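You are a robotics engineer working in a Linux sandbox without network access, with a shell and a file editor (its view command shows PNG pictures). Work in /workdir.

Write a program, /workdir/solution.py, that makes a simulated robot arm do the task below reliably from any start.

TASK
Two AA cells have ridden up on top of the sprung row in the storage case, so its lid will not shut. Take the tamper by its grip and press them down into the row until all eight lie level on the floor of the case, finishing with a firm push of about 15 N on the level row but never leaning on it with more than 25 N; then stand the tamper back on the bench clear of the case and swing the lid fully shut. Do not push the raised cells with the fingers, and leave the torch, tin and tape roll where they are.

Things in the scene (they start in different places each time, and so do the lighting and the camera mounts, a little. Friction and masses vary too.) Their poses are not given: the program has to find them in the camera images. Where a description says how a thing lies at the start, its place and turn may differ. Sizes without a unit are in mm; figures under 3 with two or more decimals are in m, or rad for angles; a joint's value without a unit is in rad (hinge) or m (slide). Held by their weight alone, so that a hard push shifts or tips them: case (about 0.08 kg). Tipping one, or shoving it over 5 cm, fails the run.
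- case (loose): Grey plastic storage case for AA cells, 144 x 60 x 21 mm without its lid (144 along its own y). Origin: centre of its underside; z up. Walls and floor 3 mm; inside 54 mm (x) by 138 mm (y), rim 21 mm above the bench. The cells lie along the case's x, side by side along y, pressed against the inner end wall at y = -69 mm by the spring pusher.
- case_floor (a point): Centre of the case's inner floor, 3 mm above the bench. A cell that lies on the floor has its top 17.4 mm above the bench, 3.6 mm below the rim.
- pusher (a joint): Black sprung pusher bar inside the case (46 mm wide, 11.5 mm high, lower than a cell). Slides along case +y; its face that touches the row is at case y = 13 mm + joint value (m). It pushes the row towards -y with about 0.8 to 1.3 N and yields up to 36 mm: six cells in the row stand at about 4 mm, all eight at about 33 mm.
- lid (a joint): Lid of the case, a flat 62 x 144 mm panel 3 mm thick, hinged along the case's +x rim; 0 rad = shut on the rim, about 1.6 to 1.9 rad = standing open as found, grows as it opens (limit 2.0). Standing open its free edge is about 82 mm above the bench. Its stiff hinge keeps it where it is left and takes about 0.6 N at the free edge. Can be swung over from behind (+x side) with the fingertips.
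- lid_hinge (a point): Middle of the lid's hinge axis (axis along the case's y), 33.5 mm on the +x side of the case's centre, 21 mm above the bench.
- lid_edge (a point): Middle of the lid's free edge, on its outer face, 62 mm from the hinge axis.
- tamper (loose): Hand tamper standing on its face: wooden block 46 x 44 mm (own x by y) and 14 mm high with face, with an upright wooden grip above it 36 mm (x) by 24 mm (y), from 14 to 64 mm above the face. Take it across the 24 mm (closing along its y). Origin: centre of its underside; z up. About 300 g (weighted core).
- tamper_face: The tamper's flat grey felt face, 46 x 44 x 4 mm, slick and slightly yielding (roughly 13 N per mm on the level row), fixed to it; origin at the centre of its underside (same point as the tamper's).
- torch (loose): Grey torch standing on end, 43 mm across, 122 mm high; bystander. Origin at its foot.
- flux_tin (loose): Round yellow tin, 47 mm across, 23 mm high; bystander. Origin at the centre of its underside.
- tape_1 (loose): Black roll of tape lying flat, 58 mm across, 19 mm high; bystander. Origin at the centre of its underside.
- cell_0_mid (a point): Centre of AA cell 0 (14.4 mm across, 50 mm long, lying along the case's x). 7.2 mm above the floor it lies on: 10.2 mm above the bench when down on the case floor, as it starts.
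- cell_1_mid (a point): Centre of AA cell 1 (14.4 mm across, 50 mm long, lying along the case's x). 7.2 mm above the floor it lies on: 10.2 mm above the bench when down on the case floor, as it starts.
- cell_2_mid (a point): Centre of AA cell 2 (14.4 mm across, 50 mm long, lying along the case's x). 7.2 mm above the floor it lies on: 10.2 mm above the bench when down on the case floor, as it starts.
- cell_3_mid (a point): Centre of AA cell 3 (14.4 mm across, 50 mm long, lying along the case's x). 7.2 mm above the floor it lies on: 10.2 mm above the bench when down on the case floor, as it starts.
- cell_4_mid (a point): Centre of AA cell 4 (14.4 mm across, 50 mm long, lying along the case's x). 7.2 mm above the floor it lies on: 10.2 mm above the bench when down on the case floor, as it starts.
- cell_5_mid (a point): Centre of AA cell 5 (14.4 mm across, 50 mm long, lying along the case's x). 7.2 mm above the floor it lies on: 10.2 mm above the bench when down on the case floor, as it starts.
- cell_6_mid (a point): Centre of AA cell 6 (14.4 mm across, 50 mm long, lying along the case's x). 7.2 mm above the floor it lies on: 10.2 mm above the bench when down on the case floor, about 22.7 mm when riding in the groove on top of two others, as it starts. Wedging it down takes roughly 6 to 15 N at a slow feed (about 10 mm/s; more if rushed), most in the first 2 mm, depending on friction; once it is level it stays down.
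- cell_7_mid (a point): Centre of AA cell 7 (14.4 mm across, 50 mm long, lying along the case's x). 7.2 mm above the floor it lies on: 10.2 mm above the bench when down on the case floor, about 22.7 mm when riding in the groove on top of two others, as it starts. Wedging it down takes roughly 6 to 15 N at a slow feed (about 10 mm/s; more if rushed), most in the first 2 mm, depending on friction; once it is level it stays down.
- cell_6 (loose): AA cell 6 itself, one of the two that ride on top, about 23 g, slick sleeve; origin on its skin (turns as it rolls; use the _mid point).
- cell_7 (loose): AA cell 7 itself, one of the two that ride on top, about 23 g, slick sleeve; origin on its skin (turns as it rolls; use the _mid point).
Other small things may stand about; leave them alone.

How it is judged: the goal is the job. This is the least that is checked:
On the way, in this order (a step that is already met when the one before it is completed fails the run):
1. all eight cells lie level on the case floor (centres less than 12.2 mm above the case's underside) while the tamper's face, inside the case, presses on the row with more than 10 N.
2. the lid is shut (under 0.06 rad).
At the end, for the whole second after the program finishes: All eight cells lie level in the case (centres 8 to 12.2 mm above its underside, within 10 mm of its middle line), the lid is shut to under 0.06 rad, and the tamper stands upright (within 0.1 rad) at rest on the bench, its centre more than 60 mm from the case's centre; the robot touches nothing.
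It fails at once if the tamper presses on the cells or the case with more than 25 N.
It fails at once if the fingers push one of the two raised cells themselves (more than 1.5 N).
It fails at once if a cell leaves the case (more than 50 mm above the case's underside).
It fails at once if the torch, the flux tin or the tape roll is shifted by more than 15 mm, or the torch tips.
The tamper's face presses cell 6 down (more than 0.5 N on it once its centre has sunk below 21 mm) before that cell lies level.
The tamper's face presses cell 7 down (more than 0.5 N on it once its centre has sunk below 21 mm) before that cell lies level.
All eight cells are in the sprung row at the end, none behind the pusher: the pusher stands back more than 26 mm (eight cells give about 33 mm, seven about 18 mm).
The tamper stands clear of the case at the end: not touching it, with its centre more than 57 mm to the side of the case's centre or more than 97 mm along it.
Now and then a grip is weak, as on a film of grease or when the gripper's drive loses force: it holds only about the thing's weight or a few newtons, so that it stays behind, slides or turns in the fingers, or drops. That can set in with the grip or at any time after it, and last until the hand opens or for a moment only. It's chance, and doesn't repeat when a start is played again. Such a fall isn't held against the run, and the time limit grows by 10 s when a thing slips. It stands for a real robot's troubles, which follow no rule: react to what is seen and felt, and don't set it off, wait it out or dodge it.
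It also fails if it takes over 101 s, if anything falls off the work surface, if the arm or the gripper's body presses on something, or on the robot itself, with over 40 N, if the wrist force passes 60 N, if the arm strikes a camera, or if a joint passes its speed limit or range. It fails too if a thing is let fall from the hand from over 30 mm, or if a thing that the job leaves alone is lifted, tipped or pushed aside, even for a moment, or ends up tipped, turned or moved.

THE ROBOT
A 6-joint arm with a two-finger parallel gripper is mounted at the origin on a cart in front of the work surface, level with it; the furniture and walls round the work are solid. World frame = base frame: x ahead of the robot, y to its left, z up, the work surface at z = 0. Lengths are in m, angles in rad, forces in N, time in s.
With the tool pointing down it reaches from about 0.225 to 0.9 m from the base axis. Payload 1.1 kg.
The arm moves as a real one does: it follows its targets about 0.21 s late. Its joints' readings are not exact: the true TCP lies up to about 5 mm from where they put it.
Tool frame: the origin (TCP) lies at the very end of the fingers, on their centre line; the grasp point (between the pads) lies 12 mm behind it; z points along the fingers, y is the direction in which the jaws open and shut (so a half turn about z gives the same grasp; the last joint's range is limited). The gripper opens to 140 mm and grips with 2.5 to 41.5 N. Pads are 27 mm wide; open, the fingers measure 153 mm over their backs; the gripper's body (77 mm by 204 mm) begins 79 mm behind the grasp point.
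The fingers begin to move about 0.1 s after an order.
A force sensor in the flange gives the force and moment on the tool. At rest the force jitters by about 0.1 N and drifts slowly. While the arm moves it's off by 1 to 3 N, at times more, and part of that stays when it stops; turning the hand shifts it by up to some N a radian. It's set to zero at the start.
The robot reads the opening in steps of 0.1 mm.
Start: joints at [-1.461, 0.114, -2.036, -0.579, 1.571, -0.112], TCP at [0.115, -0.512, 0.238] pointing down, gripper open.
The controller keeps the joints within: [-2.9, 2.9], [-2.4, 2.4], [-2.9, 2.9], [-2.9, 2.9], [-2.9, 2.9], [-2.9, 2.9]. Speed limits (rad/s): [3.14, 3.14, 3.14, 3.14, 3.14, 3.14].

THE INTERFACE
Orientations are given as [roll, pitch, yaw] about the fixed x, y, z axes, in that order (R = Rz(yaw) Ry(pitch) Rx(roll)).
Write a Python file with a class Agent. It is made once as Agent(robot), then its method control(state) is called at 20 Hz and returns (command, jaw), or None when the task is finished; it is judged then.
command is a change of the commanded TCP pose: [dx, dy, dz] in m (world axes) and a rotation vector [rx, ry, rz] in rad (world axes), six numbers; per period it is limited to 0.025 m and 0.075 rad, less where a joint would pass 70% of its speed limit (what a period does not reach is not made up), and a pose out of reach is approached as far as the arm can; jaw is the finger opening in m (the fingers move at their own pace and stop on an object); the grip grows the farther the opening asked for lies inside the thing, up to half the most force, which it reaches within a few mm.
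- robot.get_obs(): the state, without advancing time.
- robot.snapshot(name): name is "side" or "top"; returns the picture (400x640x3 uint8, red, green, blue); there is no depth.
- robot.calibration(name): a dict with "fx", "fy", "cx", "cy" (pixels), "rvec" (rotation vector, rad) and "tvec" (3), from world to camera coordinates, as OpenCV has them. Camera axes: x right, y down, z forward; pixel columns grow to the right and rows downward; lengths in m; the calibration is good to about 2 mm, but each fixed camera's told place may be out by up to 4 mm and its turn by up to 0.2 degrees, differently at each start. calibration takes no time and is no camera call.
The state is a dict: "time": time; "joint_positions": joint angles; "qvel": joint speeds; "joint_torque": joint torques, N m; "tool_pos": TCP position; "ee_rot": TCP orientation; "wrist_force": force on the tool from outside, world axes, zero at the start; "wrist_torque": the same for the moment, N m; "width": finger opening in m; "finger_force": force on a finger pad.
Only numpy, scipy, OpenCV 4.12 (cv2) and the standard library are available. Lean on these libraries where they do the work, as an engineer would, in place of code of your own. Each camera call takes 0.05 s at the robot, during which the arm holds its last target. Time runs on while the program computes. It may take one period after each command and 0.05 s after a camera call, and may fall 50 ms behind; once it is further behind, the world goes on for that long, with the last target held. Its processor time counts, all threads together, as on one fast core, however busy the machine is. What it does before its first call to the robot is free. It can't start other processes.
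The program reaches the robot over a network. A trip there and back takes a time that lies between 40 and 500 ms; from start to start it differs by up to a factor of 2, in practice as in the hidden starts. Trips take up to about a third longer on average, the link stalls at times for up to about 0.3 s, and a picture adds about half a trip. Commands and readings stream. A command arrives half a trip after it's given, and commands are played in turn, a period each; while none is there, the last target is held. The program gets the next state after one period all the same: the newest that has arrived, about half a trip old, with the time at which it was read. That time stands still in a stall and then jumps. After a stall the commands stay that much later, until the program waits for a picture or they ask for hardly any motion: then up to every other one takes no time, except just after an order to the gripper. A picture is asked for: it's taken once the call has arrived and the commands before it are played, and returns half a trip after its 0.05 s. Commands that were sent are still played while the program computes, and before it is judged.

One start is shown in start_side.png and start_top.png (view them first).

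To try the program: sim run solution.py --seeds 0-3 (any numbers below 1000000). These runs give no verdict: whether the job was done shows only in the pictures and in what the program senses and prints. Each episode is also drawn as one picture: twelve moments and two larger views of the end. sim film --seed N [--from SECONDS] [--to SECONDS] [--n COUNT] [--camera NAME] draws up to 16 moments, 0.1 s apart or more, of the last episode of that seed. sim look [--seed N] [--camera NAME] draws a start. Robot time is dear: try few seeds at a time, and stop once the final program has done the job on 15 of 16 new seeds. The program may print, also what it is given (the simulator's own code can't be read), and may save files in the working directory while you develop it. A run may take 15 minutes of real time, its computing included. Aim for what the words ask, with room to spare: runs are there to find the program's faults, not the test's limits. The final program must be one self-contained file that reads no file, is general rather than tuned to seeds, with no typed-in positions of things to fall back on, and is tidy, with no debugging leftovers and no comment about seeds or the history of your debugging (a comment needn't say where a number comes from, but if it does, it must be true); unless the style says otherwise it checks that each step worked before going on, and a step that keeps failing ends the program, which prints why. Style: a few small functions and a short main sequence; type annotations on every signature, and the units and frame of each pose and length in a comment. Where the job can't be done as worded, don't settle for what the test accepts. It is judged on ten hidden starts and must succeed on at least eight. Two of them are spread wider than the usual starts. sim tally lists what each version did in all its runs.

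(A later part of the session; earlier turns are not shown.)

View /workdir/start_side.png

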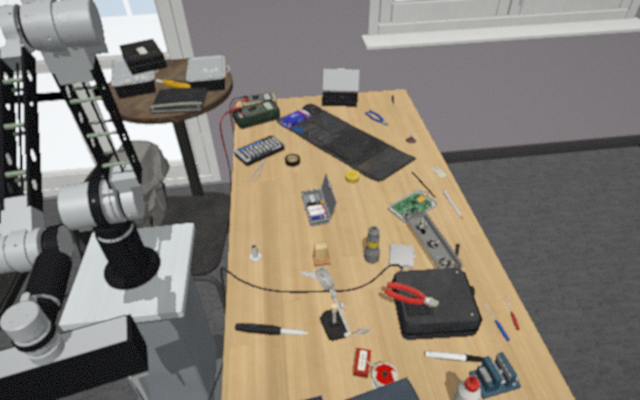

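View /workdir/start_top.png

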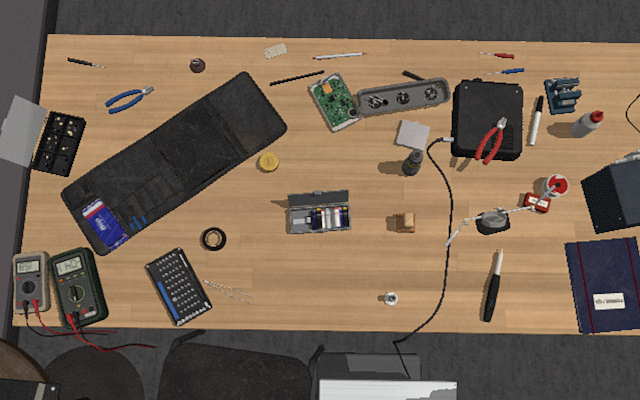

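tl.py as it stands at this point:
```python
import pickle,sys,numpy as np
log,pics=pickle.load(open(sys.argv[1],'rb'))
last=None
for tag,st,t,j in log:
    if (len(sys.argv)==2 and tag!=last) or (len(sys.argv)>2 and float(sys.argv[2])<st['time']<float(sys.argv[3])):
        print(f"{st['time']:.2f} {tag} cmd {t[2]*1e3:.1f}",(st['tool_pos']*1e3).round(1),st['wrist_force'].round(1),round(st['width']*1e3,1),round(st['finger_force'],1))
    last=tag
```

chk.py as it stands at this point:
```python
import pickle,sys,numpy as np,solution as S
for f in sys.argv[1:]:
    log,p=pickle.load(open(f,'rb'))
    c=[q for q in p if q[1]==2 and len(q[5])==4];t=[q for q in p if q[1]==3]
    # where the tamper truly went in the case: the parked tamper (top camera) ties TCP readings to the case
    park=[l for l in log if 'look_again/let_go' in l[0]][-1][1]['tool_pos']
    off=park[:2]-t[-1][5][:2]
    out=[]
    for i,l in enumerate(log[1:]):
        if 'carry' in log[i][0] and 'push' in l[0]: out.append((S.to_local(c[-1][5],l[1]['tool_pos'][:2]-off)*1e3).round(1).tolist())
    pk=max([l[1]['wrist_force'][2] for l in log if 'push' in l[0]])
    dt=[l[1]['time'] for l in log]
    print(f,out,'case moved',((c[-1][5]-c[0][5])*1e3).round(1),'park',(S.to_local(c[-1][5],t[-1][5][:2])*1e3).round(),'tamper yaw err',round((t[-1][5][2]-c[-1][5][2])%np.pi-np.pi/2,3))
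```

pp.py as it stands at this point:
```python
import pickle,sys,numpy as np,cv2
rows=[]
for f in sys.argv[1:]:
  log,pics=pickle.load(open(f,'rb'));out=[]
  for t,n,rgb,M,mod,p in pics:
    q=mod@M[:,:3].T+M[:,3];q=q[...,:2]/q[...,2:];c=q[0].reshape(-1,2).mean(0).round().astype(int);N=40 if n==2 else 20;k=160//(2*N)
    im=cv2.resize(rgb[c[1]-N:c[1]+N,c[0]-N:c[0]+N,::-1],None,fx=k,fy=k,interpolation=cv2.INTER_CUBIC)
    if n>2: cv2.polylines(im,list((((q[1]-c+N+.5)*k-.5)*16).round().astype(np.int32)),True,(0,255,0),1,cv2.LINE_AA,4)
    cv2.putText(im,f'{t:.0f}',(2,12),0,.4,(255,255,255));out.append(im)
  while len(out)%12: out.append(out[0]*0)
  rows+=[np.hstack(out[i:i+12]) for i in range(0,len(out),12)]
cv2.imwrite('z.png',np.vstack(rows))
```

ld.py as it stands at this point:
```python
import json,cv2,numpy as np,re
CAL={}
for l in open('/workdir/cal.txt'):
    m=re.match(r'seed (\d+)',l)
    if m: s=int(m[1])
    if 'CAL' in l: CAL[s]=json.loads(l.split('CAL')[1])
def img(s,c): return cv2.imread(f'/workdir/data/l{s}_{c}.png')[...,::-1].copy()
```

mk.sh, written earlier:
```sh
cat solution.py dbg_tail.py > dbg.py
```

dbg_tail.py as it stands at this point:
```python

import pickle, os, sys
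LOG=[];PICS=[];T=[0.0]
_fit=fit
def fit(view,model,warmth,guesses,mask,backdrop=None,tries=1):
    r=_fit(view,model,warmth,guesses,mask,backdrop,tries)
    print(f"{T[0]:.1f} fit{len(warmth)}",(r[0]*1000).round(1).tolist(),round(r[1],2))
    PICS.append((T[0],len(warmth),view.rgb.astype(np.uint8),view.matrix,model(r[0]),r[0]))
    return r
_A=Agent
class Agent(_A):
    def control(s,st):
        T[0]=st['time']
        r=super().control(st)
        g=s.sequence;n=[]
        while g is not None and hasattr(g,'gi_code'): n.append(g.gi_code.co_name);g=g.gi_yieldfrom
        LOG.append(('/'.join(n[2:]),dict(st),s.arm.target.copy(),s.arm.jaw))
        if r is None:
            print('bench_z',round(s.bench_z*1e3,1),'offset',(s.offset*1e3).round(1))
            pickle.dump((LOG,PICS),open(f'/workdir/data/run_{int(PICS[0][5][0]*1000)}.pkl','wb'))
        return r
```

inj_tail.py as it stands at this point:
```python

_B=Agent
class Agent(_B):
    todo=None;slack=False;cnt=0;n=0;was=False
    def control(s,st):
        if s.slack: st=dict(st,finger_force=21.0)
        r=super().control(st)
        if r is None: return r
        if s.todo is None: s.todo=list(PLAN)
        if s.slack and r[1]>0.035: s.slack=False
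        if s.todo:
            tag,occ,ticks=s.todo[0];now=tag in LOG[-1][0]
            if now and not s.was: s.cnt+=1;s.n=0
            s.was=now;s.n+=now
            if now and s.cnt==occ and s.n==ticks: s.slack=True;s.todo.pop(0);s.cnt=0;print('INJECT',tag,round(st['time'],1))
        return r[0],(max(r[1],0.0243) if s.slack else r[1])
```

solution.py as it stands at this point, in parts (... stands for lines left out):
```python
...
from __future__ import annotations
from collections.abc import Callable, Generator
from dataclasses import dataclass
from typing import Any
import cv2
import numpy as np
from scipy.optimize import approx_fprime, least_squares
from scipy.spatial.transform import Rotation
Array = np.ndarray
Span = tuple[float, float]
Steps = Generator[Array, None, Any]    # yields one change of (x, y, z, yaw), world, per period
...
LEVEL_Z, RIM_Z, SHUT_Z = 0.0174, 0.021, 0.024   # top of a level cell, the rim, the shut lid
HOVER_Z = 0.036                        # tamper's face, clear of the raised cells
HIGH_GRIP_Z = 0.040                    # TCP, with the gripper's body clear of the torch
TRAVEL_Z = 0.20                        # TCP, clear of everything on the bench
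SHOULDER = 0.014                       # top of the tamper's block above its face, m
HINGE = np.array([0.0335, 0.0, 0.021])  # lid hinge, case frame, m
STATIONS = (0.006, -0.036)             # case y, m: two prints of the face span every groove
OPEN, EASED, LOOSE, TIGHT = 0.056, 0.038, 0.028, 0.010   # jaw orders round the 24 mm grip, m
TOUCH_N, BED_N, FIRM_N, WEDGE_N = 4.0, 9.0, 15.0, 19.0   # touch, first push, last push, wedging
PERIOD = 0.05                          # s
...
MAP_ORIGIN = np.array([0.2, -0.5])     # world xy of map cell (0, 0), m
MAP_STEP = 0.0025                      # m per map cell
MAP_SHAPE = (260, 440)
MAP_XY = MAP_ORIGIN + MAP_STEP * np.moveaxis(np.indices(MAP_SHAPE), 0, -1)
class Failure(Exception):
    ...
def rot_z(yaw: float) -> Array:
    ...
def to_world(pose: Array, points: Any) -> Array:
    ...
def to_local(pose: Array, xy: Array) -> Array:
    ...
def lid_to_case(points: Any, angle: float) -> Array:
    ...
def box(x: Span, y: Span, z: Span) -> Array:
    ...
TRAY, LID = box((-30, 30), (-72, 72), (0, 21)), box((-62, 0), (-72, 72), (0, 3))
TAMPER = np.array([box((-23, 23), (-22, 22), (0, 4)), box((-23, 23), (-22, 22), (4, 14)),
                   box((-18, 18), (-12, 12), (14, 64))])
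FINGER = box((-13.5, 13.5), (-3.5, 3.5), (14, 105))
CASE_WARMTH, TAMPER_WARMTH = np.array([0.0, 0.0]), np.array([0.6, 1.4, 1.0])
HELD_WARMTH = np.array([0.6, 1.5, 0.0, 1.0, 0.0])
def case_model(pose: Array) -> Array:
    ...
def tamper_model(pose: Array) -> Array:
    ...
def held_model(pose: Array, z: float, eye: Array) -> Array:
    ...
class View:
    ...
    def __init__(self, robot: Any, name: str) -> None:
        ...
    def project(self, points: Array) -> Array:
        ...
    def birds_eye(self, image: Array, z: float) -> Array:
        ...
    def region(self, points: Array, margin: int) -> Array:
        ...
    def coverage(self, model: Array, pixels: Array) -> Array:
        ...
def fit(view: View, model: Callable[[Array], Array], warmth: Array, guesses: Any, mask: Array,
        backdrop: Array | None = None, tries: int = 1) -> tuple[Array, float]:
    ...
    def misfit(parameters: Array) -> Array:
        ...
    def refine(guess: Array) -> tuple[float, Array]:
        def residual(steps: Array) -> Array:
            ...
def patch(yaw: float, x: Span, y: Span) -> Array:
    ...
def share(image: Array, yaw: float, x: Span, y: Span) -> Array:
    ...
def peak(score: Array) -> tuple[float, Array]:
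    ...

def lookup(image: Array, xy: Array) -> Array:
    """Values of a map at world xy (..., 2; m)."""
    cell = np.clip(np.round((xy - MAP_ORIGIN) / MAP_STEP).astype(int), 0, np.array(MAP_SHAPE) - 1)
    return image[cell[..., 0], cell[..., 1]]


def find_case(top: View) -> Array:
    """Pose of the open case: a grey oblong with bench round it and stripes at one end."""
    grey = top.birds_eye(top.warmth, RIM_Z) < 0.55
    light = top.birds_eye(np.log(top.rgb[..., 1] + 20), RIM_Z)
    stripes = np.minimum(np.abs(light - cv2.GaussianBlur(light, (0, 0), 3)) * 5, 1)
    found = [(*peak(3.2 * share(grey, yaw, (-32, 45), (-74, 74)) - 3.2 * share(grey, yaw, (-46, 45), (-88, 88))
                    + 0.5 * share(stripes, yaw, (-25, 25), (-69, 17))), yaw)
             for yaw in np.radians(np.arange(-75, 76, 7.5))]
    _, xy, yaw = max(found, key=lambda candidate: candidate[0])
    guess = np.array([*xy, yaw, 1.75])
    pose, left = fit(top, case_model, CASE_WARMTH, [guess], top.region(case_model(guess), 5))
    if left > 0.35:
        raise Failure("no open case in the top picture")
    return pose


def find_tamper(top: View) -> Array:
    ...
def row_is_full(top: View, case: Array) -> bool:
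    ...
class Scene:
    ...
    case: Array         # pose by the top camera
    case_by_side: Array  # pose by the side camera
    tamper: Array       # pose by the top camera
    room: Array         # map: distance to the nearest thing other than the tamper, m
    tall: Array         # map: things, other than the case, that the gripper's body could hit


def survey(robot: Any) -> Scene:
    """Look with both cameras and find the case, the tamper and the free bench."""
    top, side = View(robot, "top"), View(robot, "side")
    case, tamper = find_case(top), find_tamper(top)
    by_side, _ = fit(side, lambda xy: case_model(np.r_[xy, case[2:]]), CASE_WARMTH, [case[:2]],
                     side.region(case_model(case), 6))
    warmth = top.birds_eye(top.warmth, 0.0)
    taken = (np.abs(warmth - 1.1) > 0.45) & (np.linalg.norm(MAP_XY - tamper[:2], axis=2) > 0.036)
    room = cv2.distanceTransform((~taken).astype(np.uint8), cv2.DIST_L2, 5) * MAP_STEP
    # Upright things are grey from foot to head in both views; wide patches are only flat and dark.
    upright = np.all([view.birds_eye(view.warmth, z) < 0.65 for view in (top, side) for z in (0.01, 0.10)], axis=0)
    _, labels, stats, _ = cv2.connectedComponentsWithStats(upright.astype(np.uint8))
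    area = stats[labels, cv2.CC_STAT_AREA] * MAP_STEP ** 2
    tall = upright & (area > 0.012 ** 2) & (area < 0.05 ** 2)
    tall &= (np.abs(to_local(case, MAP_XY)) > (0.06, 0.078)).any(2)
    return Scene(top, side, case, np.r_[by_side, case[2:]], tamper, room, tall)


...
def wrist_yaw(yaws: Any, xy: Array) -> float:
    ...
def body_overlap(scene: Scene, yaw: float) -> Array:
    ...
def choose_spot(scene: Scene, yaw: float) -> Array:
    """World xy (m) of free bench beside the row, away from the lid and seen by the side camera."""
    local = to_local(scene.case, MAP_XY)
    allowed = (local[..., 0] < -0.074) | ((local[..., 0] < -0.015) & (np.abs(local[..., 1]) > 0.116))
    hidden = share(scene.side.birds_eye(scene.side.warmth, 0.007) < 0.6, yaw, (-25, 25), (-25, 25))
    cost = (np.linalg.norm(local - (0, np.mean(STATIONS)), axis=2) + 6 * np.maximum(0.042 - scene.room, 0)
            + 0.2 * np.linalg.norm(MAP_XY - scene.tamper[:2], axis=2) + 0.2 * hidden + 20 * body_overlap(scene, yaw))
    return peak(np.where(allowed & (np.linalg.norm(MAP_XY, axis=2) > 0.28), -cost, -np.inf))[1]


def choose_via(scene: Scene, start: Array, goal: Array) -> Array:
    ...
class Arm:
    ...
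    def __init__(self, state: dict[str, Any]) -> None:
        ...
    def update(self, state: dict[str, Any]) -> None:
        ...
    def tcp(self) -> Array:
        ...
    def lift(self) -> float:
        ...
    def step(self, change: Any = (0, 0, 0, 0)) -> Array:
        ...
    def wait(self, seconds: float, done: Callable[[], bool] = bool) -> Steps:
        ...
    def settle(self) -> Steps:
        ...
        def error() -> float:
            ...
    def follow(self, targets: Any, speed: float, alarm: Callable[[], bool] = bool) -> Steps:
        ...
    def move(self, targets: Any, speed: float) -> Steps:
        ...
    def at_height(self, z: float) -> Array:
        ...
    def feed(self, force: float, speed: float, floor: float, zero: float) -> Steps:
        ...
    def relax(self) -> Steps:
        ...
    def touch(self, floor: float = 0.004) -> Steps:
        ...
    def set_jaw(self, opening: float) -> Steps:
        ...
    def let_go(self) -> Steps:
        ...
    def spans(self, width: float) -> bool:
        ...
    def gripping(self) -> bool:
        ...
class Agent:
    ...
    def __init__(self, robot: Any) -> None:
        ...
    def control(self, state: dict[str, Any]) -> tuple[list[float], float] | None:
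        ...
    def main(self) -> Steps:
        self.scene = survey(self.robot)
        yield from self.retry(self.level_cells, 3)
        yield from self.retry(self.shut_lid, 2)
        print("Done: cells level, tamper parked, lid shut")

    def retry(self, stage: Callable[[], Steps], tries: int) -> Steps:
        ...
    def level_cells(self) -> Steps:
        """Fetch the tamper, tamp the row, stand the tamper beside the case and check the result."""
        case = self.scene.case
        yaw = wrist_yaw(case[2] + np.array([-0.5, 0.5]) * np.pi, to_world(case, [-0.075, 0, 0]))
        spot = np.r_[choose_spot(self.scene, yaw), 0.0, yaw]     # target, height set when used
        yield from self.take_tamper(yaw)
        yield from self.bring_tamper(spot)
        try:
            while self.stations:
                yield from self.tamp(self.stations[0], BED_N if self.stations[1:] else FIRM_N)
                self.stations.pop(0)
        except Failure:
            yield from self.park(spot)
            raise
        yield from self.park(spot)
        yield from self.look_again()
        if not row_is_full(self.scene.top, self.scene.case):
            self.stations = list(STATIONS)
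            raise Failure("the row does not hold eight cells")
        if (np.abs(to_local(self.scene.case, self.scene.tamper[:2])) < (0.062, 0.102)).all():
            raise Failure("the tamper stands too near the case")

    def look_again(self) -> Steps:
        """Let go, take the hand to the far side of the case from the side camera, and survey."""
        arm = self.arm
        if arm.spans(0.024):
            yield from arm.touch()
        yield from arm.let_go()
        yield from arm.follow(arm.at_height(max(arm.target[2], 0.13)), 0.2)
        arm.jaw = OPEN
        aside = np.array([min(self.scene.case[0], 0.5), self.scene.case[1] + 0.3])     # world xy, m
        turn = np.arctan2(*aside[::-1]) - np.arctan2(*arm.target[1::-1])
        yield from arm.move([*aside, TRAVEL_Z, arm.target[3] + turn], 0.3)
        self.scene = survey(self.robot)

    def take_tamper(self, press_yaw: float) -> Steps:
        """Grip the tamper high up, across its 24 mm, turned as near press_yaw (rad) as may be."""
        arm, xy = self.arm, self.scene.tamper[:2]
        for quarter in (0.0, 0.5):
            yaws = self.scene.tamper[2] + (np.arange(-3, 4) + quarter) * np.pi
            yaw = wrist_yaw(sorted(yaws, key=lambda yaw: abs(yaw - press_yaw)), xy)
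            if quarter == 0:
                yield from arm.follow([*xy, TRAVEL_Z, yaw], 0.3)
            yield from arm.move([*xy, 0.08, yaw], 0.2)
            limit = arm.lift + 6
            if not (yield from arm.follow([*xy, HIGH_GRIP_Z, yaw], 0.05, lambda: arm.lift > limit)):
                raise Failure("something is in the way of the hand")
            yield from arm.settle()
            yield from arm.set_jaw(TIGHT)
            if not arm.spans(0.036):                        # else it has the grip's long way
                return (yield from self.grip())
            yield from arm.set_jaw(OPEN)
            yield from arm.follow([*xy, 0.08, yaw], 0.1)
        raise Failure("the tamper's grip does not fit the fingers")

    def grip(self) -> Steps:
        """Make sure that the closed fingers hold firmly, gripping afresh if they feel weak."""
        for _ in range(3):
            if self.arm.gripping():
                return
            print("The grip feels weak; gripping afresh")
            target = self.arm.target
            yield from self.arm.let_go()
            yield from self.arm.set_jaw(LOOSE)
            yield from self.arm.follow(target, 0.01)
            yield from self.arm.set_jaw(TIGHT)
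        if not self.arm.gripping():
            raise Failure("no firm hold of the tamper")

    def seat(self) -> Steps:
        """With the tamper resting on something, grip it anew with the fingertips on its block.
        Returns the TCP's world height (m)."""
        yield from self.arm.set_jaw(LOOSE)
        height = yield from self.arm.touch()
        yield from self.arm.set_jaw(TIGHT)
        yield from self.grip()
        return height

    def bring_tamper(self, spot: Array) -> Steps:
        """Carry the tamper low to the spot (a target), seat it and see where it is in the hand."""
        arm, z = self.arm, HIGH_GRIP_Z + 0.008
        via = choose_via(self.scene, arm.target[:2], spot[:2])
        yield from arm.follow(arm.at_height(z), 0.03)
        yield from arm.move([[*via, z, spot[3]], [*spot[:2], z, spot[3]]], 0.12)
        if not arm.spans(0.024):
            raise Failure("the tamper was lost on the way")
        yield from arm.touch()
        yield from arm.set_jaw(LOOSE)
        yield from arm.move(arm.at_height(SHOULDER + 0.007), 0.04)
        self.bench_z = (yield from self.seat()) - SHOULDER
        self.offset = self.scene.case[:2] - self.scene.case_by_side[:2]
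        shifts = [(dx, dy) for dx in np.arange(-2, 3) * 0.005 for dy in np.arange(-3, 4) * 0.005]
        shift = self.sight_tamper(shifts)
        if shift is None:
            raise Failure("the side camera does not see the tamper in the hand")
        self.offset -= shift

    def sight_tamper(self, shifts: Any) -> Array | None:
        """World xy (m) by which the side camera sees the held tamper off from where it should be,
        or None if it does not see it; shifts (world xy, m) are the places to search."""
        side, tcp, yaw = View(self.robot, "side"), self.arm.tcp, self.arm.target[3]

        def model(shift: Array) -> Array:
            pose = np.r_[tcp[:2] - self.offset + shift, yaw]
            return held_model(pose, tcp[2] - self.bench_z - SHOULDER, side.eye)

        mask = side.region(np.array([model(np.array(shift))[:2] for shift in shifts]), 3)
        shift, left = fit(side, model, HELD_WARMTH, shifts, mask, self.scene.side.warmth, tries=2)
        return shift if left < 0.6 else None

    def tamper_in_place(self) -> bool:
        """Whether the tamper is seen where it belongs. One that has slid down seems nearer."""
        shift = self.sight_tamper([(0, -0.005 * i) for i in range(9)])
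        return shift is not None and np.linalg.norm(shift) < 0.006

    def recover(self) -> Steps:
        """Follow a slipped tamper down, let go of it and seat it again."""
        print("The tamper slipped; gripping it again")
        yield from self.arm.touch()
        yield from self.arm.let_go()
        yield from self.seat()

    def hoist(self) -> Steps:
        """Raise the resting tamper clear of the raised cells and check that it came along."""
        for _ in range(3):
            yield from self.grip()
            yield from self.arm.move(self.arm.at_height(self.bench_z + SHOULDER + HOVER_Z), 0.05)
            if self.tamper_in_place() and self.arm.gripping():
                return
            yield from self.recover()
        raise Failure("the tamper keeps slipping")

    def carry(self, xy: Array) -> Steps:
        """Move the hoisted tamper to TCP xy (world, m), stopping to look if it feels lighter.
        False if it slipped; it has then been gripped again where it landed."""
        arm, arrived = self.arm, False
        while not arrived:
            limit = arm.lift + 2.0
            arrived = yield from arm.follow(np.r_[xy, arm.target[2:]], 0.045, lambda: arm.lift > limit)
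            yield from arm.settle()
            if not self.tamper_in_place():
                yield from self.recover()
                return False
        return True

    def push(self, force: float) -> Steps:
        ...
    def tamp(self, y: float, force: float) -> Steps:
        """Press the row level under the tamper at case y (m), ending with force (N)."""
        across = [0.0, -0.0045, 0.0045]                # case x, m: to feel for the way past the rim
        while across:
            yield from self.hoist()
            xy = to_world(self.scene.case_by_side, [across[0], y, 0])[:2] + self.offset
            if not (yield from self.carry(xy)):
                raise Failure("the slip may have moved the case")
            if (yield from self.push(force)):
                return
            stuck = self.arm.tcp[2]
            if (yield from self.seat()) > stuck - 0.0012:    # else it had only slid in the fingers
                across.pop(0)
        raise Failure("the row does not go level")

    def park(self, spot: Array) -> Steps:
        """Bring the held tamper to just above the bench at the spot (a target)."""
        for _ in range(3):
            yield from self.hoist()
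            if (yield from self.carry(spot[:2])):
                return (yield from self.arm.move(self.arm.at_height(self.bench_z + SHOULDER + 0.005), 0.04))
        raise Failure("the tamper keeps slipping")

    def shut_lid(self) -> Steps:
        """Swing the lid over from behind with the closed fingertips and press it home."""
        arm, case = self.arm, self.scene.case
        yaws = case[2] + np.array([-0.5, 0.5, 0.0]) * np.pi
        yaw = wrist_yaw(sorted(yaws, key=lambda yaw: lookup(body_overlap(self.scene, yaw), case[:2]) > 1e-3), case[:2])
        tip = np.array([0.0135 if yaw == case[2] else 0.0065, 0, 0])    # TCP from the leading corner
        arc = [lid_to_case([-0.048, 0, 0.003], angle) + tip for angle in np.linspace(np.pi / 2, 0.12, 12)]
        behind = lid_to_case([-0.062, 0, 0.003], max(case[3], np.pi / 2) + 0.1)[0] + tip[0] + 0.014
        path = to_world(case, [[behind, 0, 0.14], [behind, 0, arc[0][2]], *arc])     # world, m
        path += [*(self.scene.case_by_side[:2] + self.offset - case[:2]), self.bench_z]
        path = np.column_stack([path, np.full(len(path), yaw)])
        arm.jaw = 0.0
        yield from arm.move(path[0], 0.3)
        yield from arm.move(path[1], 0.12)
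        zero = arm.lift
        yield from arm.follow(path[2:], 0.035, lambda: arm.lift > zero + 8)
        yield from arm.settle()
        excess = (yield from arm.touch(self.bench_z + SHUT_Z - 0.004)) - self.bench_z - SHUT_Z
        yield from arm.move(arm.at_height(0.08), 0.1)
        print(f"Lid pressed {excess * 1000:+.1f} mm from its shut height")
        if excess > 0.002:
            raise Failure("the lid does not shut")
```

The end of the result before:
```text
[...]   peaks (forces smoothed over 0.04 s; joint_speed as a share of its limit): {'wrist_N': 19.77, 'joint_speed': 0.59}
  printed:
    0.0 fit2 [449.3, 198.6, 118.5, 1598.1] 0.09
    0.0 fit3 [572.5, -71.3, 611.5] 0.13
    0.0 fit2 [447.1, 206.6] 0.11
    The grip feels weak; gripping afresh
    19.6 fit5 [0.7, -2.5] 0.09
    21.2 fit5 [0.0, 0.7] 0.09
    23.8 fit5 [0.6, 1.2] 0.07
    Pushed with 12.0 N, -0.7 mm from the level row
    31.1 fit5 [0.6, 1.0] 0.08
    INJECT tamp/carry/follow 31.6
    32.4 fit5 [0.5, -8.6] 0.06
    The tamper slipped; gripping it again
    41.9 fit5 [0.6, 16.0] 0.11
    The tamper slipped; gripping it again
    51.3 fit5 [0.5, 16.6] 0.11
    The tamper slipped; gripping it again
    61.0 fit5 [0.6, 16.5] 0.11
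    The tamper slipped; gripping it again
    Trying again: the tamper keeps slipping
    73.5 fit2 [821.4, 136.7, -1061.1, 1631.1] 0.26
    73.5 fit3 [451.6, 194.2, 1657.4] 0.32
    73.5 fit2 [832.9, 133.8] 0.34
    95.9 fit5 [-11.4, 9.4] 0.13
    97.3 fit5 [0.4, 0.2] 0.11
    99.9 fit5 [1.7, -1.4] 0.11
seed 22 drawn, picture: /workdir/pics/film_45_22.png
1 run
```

```bash
cd /workdir; ls data/run_*; python tl.py data/run_582.pkl; sim film --seed 20 --from 4 --to 18 --n 8 --camera side;  sim film --seed 21 --from 38 --to 70 --n 12 --camera side; sim film --seed 22 --from 31 --to 44 --n 12 --camera side; python -c "
import cv2;print([cv2.imread(f'pics/part_{i}_{s}.png').shape for i,s in ((1,20),(2,21),(3,22))])"; ls pics
```

```text
data/run_582.pkl
0.00 level_cells/take_tamper/follow cmd 237.6 [ 115.4 -511.4  237.7] [0. 0. 0.] 139.7 0.0
2.77 level_cells/take_tamper/move/follow cmd 198.3 [ 440.5 -144.3  206.2] [1.  1.5 0. ] 56.0 0.0
3.42 level_cells/take_tamper/move/settle/wait cmd 80.0 [493.3 -87.7 171.1] [ 1.1 -1.   0.9] 56.0 0.0
4.25 level_cells/take_tamper/follow cmd 79.7 [492.  -86.6  81.6] [1.4 0.2 0.5] 56.0 0.0
5.08 level_cells/take_tamper/settle/wait cmd 40.0 [491.6 -86.4  55.9] [0.9 0.4 0.7] 56.0 0.0
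5.56 level_cells/take_tamper/set_jaw/wait cmd 40.0 [491.8 -86.5  41.3] [0.9 0.6 0.8] 56.0 0.0
7.57 level_cells/take_tamper/follow cmd 41.2 [491.6 -86.4  40.4] [0.7 0.5 0.4] 56.0 0.0
8.01 level_cells/take_tamper/move/follow cmd 80.0 [489.9 -85.9  47.3] [ 0.6  0.8 -0.1] 56.0 0.0
9.86 level_cells/take_tamper/move/settle/wait cmd 80.0 [491.2 -86.3  80. ] [-5.2 -5.6  0.3] 56.0 0.0
10.46 level_cells/take_tamper/follow cmd 79.7 [491.6 -86.4  80.6] [-5.1 -6.4 -0. ] 56.0 0.0
11.32 level_cells/take_tamper/settle/wait cmd 40.0 [491.7 -86.5  54.4] [-5.2 -7.1  1.3] 56.0 0.0
11.76 level_cells/take_tamper/set_jaw/wait cmd 40.0 [491.8 -86.5  41.4] [-4.9 -6.2  0.6] 56.0 0.0
12.52 level_cells/bring_tamper/follow cmd 40.5 [491.7 -86.5  40.8] [-5.4 -6.6  0.9] 23.9 20.7
12.82 level_cells/bring_tamper/move/follow cmd 48.0 [491.7 -86.5  40.8] [-5.4 -6.7  0.7] 23.9 20.7
15.31 level_cells/bring_tamper/move/settle/wait cmd 48.0 [503.5 192.7  50.3] [ 1.4  0.7 -0.2] 24.3 21.0
15.76 level_cells/bring_tamper/touch/feed cmd 47.7 [507.5 206.2  48.9] [1.  0.2 0.7] 24.3 21.0
24.50  cmd 1.0 [507.4 206.7   3.9] [1.2 0.6 0.3] 24.3 21.0
picture: /workdir/pics/part_1_20.png
picture: /workdir/pics/part_2_21.png
picture: /workdir/pics/part_3_22.png
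[(900, 1200, 3), (675, 1200, 3), (675, 1200, 3)]
film_33_7.png
film_34_3.png
film_35_3.png
film_38_0.png
film_38_1.png
film_38_2.png
film_42_11.png
film_42_12.png
film_42_13.png
film_42_14.png
film_43_20.png
film_44_21.png
film_45_22.png
look_1.png
look_2.png
look_3.png
look_4.png
part_0_7.png
part_1_20.png
part_2_21.png
part_3_22.png
```

View /workdir/pics/film_43_20.png

View /workdir/pics/part_2_21.png

View /workdir/pics/part_3_22.png

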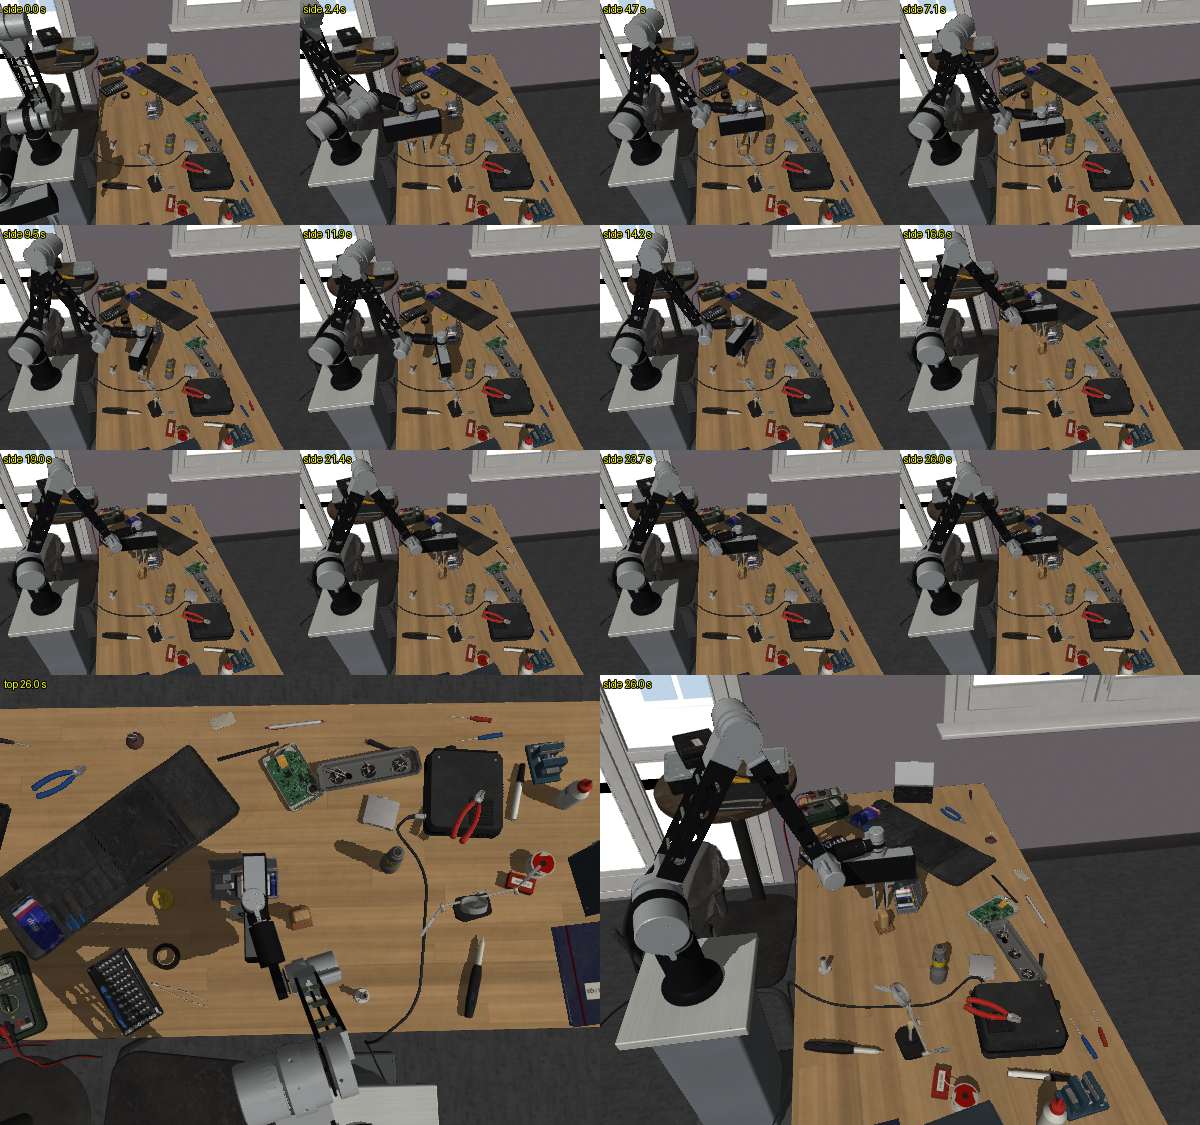

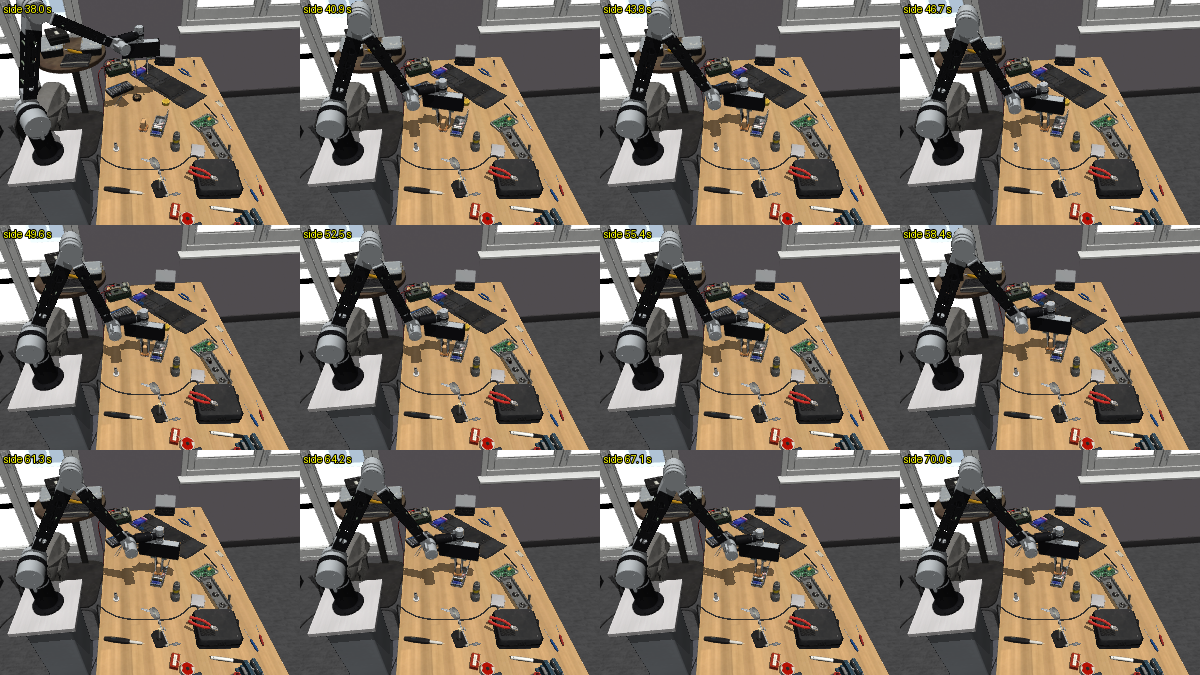

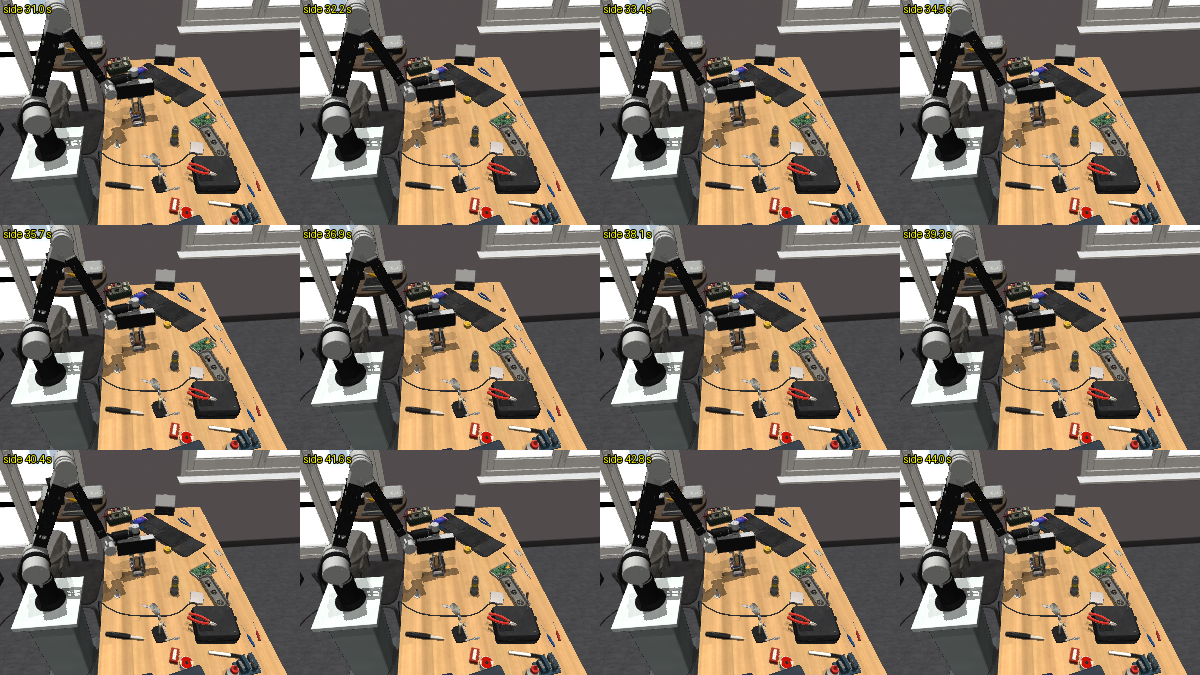

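```bash
cd /workdir; sed -i 's/        if r is None:$/        if r is None or (st["time"]>99.5 and not hasattr(s,"dumped") and not setattr(s,"dumped",1)):/' dbg_tail.py; sh mk.sh; rm data/run_*; sim run dbg.py --seeds 21; python chk.py data/run_*; python pp.py data/run_*; python - <<'E'
from ld import *
import solution as S
class R:
    def __init__(s,k): s.k=k
    def snapshot(s,n): return img(s.k,n)
    def calibration(s,n): return CAL[s.k][n]
sc=S.survey(R(21));out=[]
for v,p in ((sc.top,sc.case),(sc.side,sc.case_by_side)):
  q=v.project(S.case_model(p));c=q[0].reshape(-1,2).mean(0).round().astype(int);N=40;k=6
  for a in (v.rgb[...,::-1],np.dstack([np.clip(v.warmth*160,0,255)]*3)):
    im=cv2.resize(a[c[1]-N:c[1]+N,c[0]-N:c[0]+N].astype(np.uint8),None,fx=k,fy=k,interpolation=cv2.INTER_CUBIC)
    cv2.polylines(im,list((((q.reshape(-1,4,2)-c+N+.5)*k-.5)*16).round().astype(np.int32)),True,(0,255,0),1,cv2.LINE_AA,4);out.append(im)
cv2.imwrite('z.png',np.vstack([cv2.imread('z.png'),np.hstack(out)]))
E
```

View /workdir/z.png

```text
seed 21: ran (59.37 s, 0.92 s of it while the program computed)
  peaks (forces smoothed over 0.04 s; joint_speed as a share of its limit): {'wrist_N': 12.7, 'joint_speed': 0.52}
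  printed:
    0.0 fit2 [567.1, 129.6, -328.6, 1633.5] 0.13
    0.0 fit3 [464.5, -54.2, 1113.1] 0.08
    0.0 fit2 [559.0, 125.4] 0.09
    16.1 fit5 [4.9, 3.4] 0.12
    17.6 fit5 [0.2, 0.2] 0.18
    20.1 fit5 [-0.4, 0.9] 0.06
    Pushed with 9.8 N, -0.5 mm from the level row
    27.2 fit5 [-0.7, 1.5] 0.06
    28.9 fit5 [-0.8, -0.2] 0.07
    Pushed with 15.0 N, -0.6 mm from the level row
    38.5 fit5 [0.5, 0.8] 0.1
    40.8 fit5 [-0.5, 0.1] 0.17
    47.7 fit2 [567.2, 129.7, -328.3, 1632.1] 0.16
    47.7 fit3 [489.9, 127.8, 1265.8] 0.09
    47.7 fit2 [558.8, 125.2] 0.11
    Lid pressed -0.6 mm from its shut height
    Done: cells level, tamper parked, lid shut
    bench_z -1.3 offset [3.2 0.8]
seed 21 drawn, picture: /workdir/pics/film_46_21.png
1 run
data/run_567.pkl [[-1.9, 1.9], [-1.3, -39.0]] case moved [ 0.1  0.1  0.2 -1.4] park [-72. -27.] tamper yaw err 0.023
```

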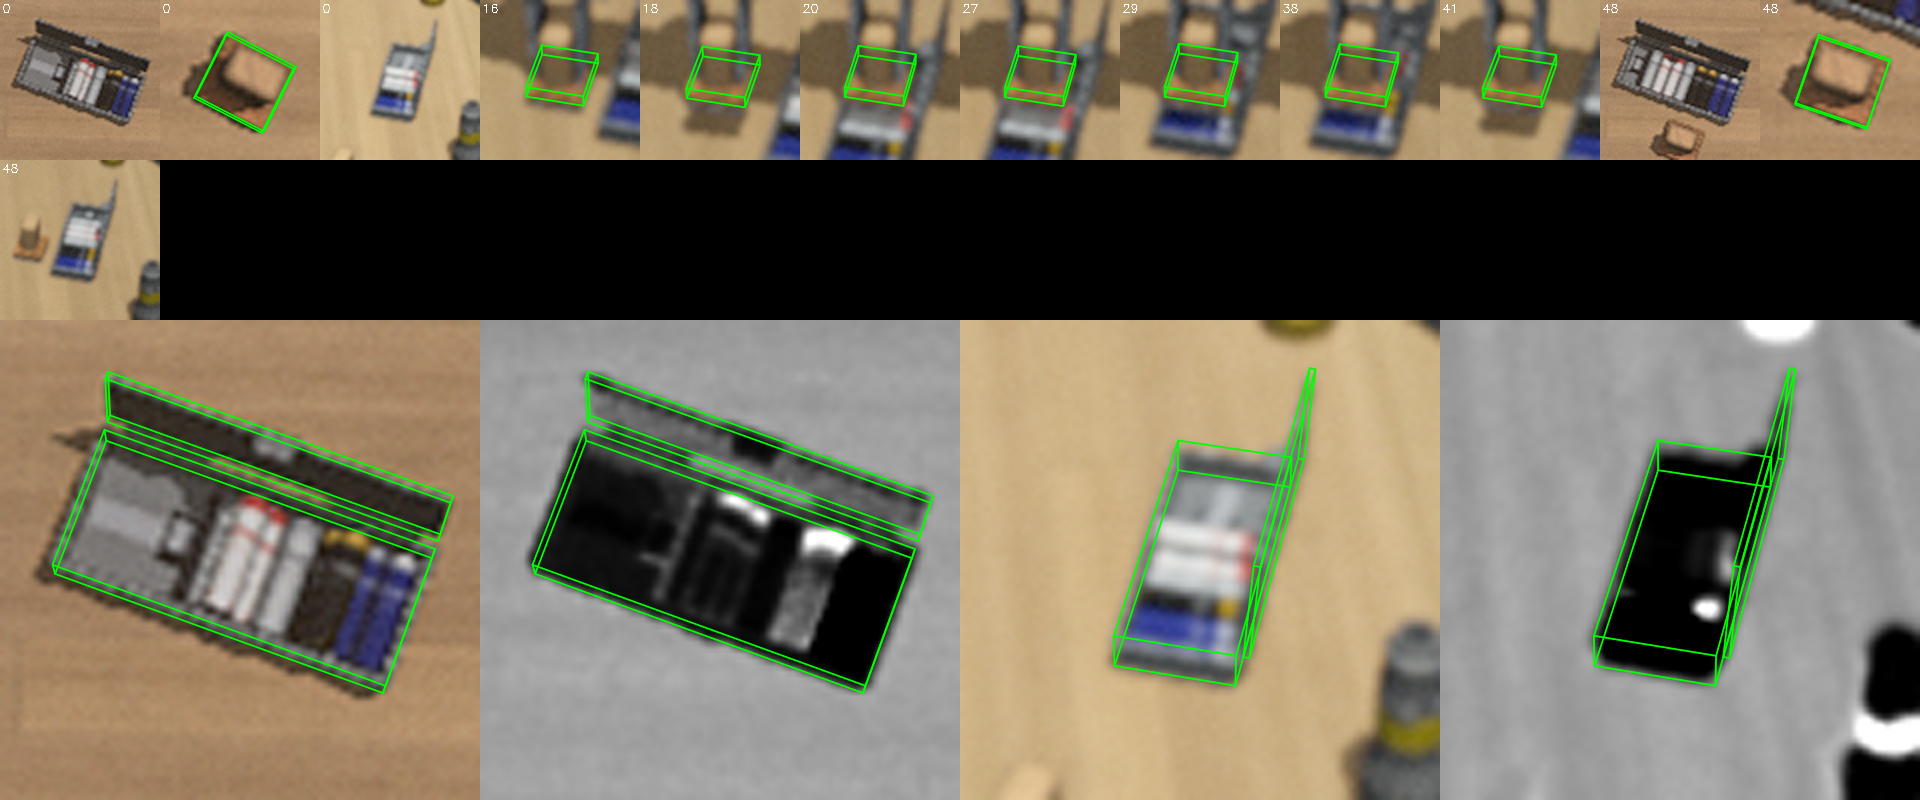

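```bash
cd /workdir; python - <<'E'
s=open('solution.py').read()
def rep(a,b):
    global s
    assert s.count(a)==1,a
    s=s.replace(a,b)
def between(a,b,new):
    global s
    i=s.index(a);j=s.index(b,i) if b else len(s)
    s=s[:i]+new+s[j:]
rep("def find_case(top: View) -> Array:","def find_case(top: View, last: Array | None) -> Array:")
rep('''stripes at one end."""
''','''stripes at one end.
    It is sought near its last pose, if there is one."""
    far = 0 if last is None else np.linalg.norm(MAP_XY - last[:2], axis=2) > 0.06
''')
rep("(-69, 17))), yaw)","(-69, 17)) - far), yaw)")
rep("def survey(robot: Any) -> Scene:","def survey(robot: Any, last_case: Array | None = None) -> Scene:")
rep("find_case(top), ","find_case(top, last_case), ")
rep("        self.scene = survey(self.robot)\n\n    def take","        self.scene = survey(self.robot, self.scene.case)\n\n    def take")
rep("(local[..., 0] < -0.074)","(local[..., 0] < -0.077)")
between("            yield from arm.set_jaw(TIGHT)\n            if not arm.spans(0.036)","    def bring_tamper",'''            yield from arm.set_jaw(TIGHT)
            if not arm.spans(0.036):                        # else it has the grip's long way
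                return (yield from self.grip(seated=False))
            yield from arm.set_jaw(OPEN)
            yield from arm.follow([*xy, 0.08, yaw], 0.1)
        raise Failure("the tamper's grip does not fit the fingers")

    def grip(self, seated: bool = True) -> Steps:
        """Grip the resting tamper, if seated with the fingertips on its block, afresh if it feels weak."""
        arm = self.arm
        for _ in range(3):
            if seated:
                yield from arm.set_jaw(LOOSE)
                yield from arm.touch()
            if arm.jaw != TIGHT:
                yield from arm.set_jaw(TIGHT)
            if arm.gripping():
                return
            if not arm.spans(0.024):
                break
            print(f"Weak grip, {arm.state['finger_force']:.1f} N; gripping afresh")
            yield from arm.let_go()
        raise Failure("no firm hold of the tamper")

''')
between("        self.bench_z = (yield from self.seat())","    def sight_tamper",'''        yield from self.grip()
        self.bench_z = arm.tcp[2] - SHOULDER
        self.offset = self.scene.case[:2] - self.scene.case_by_side[:2]
        self.offset -= self.locate_tamper()

    def locate_tamper(self) -> Array:
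        """World xy (m) by which the freshly seated tamper is off from where it should be."""
        shift = self.sight_tamper([(0.005 * i, 0.005 * j) for i in range(-2, 3) for j in range(-4, 5)])
        if shift is None:
            raise Failure("the side camera does not see the tamper in the hand")
        return shift

''')
between("    def recover","    def hoist",'''    def recover(self) -> Steps:
        """Follow a slipped tamper down, let go of it and grip it again by its middle."""
        print("The tamper slipped; gripping it again")
        arm = self.arm
        if not arm.spans(0.024):
            raise Failure("the tamper has left the fingers")
        yield from arm.touch()
        yield from arm.let_go()
        yield from self.grip()
        shift = self.locate_tamper()
        if np.linalg.norm(shift) > 0.006:
            yield from arm.let_go()
            yield from arm.move(arm.target + [*shift, 0.002, 0], 0.04)
            yield from self.grip()
            shift = self.locate_tamper()
        self.offset -= shift

''')
rep('''            yield from self.grip()
            yield from self.arm.move(self.arm.at_height(self.bench_z + SHOULDER + HOVER_Z), 0.05)''','''            if not self.arm.gripping():
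                yield from self.recover()
            yield from self.arm.move(self.arm.at_height(self.bench_z + SHOULDER + HOVER_Z), 0.05)''')
between("    def carry(","    def push(",'''    def carry(self, x: float, y: float) -> Steps:
        """Move the hoisted tamper to case (x, y) (m), stopping to look if it feels lighter.
        False if it slipped; it has then been gripped again where it landed."""
        arm, arrived = self.arm, False
        goal = np.r_[to_world(self.scene.case_by_side, [x, y, 0])[:2] + self.offset, arm.target[2:]]
        while not arrived:
            limit = arm.lift + 2.0
            arrived = yield from arm.follow(goal, 0.038, lambda: arm.lift > limit)
            yield from arm.settle()
            if not self.tamper_in_place():
                yield from self.recover()
                return False
        return True

''')
between("        while across:","    def shut_lid",'''        for _ in range(5):
            yield from self.hoist()
            entering = abs(to_local(self.scene.case, self.arm.target[:2])[0]) > 0.03
            if not (yield from self.carry(across[0], y)):
                if entering:
                    raise Failure("the slip may have moved the case")
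                continue
            if (yield from self.push(force)):
                return
            stuck = self.arm.tcp[2]
            yield from self.grip()
            if self.arm.tcp[2] > stuck - 0.001:        # else it had only slid in the fingers
                across.append(across.pop(0))
        raise Failure("the row does not go level")

    def park(self, spot: Array) -> Steps:
        """Bring the held tamper to just above the bench at the spot (world xy, m)."""
        for _ in range(3):
            yield from self.hoist()
            if (yield from self.carry(*to_local(self.scene.case, spot))):
                return (yield from self.arm.move(self.arm.at_height(self.bench_z + SHOULDER + 0.005), 0.04))
        raise Failure("the tamper keeps slipping")

''')
rep("        spot = np.r_[choose_spot(self.scene, yaw), 0.0, yaw]     # target, height set when used\n","        spot = choose_spot(self.scene, yaw)\n")
rep("self.bring_tamper(spot)","self.bring_tamper(spot, yaw)")
rep("def bring_tamper(self, spot: Array)","def bring_tamper(self, spot: Array, yaw: float)")
rep('"""Carry the tamper low to the spot (a target), seat it and see where it is in the hand."""','"""Carry the tamper low to the spot (world xy, m) and tool yaw (rad), seat it there and\n        see where it is in the hand."""')
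rep("arm.target[:2], spot[:2])","arm.target[:2], spot)")
rep("[[*via, z, spot[3]], [*spot[:2], z, spot[3]]]","[[*via, z, yaw], [*spot, z, yaw]]")
rep('''        except Failure:
            yield from self.park(spot)
''','''        except Failure:
            if self.arm.spans(0.024):
                yield from self.park(spot)
''')
open('solution.py','w').write(s)
s=open('inj_tail.py').read()
s=s.replace("if s.slack and r[1]>0.035: s.slack=False","if s.slack and (r[1]>0.035 or st['time']>s.t0+HOLD): s.slack=False").replace("s.slack=True;","s.slack=True;s.t0=st['time'];")
open('inj_tail.py','w').write(s)
E
cat > inj.sh <<'E'
sh mk.sh; (cat dbg.py; echo "PLAN=$2; HOLD=$3"; cat inj_tail.py) > inj$1.py; sim run inj$1.py --seeds $1
E
rm data/run_*; sh inj.sh 21 "[('tamp/carry/follow',1,16)]" 20; sh inj.sh 22 "[('tamp/carry/follow',2,8)]" 20
```

```text
seed 21: ran (104.7 s, 1.3 s of it while the program computed)
  peaks (forces smoothed over 0.04 s; joint_speed as a share of its limit): {'wrist_N': 17.11, 'joint_speed': 0.52}
  printed:
    0.0 fit2 [567.1, 129.6, -328.6, 1633.5] 0.13
    0.0 fit3 [464.5, -54.2, 1113.1] 0.08
    0.0 fit2 [559.0, 125.4] 0.09
    16.2 fit5 [4.9, 3.2] 0.14
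    17.7 fit5 [0.2, 0.7] 0.17
    INJECT tamp/carry/follow 18.8
    19.8 fit5 [-3.6, -16.7] 0.25
    The tamper slipped; gripping it again
    27.1 fit5 [-1.4, -2.1] 0.26
    28.2 fit5 [0.7, 1.9] 0.2
    30.2 fit5 [1.1, 1.1] 0.19
    Trying again: the slip may have moved the case
    37.0 fit2 [572.2, 129.0, -338.9, 1633.3] 0.11
    37.0 fit3 [483.6, 125.7, 1243.6] 0.08
    37.0 fit2 [564.1, 124.9] 0.07
    Weak grip, 5.6 N; gripping afresh
    59.4 fit5 [4.6, 1.7] 0.16
    61.0 fit5 [0.3, -0.1] 0.21
    63.9 fit5 [-0.8, 1.1] 0.06
    Pushed with 18.6 N, +13.6 mm from the level row
    70.9 fit5 [-0.9, 1.4] 0.07
    71.9 fit5 [-1.3, 1.7] 0.06
    Pushed with 9.1 N, +3.8 mm from the level row
    79.8 fit5 [-0.7, 1.1] 0.11
    80.9 fit5 [-0.9, 0.4] 0.13
    Pushed with 8.8 N, +4.4 mm from the level row
    89.2 fit5 [0.5, 4.3] 0.11
    90.1 fit5 [0.3, 3.6] 0.11
    Pushed with 8.2 N, +5.4 mm from the level row
    Trying again: no firm hold of the tamper
    bench_z -1.3 offset [3.5 2.4]
    102.4 fit2 [573.3, 126.4, -338.9, 1630.3] 0.43
    Stopped: no open case in the top picture
    bench_z -1.3 offset [3.5 2.4]
seed 21 drawn, picture: /workdir/pics/film_47_21.png
1 run
seed 22: stopped at 101.01 s: out of time (101.01 s, 0.86 s of it while the program computed)
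  peaks (forces smoothed over 0.04 s; joint_speed as a share of its limit): {'wrist_N': 14.96, 'joint_speed': 0.59}
  printed:
    0.0 fit2 [449.3, 198.6, 118.5, 1598.1] 0.09
    0.0 fit3 [572.5, -71.3, 611.5] 0.13
    0.0 fit2 [447.1, 206.6] 0.11
    16.8 fit5 [0.4, -1.8] 0.08
    18.3 fit5 [0.3, 0.7] 0.1
    21.2 fit5 [1.1, 1.1] 0.06
    Pushed with 11.5 N, -0.8 mm from the level row
    28.5 fit5 [0.8, 0.8] 0.07
    INJECT tamp/carry/follow 29.1
    30.0 fit5 [1.3, -13.1] 0.06
    The tamper slipped; gripping it again
    37.9 fit5 [0.8, 4.0] 0.06
    39.0 fit5 [0.2, 7.7] 0.09
    The tamper slipped; gripping it again
    47.3 fit5 [0.0, 0.9] 0.07
    48.4 fit5 [0.0, 7.0] 0.1
    The tamper slipped; gripping it again
    56.6 fit5 [-0.3, -0.6] 0.07
    57.8 fit5 [0.4, 7.7] 0.09
    The tamper slipped; gripping it again
    66.2 fit5 [0.2, 0.8] 0.06
    67.3 fit5 [0.2, 7.4] 0.09
    The tamper slipped; gripping it again
    75.6 fit5 [-0.1, -0.9] 0.07
    76.8 fit5 [0.3, 8.3] 0.09
    The tamper slipped; gripping it again
    84.7 fit5 [0.2, 1.2] 0.07
    85.9 fit5 [0.1, 7.2] 0.09
    The tamper slipped; gripping it again
    93.7 fit5 [-0.1, -0.0] 0.07
    Trying again: the tamper keeps slipping
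    97.9 fit2 [448.8, 198.4, 118.3, 1607.2] 0.35
    97.9 fit3 [451.9, 191.7, 1650.8] 0.31
    97.9 fit2 [444.7, 201.2] 0.64
    bench_z -0.9 offset [  1.1 -11.4]
seed 22 drawn, picture: /workdir/pics/film_48_22.png
1 run
```

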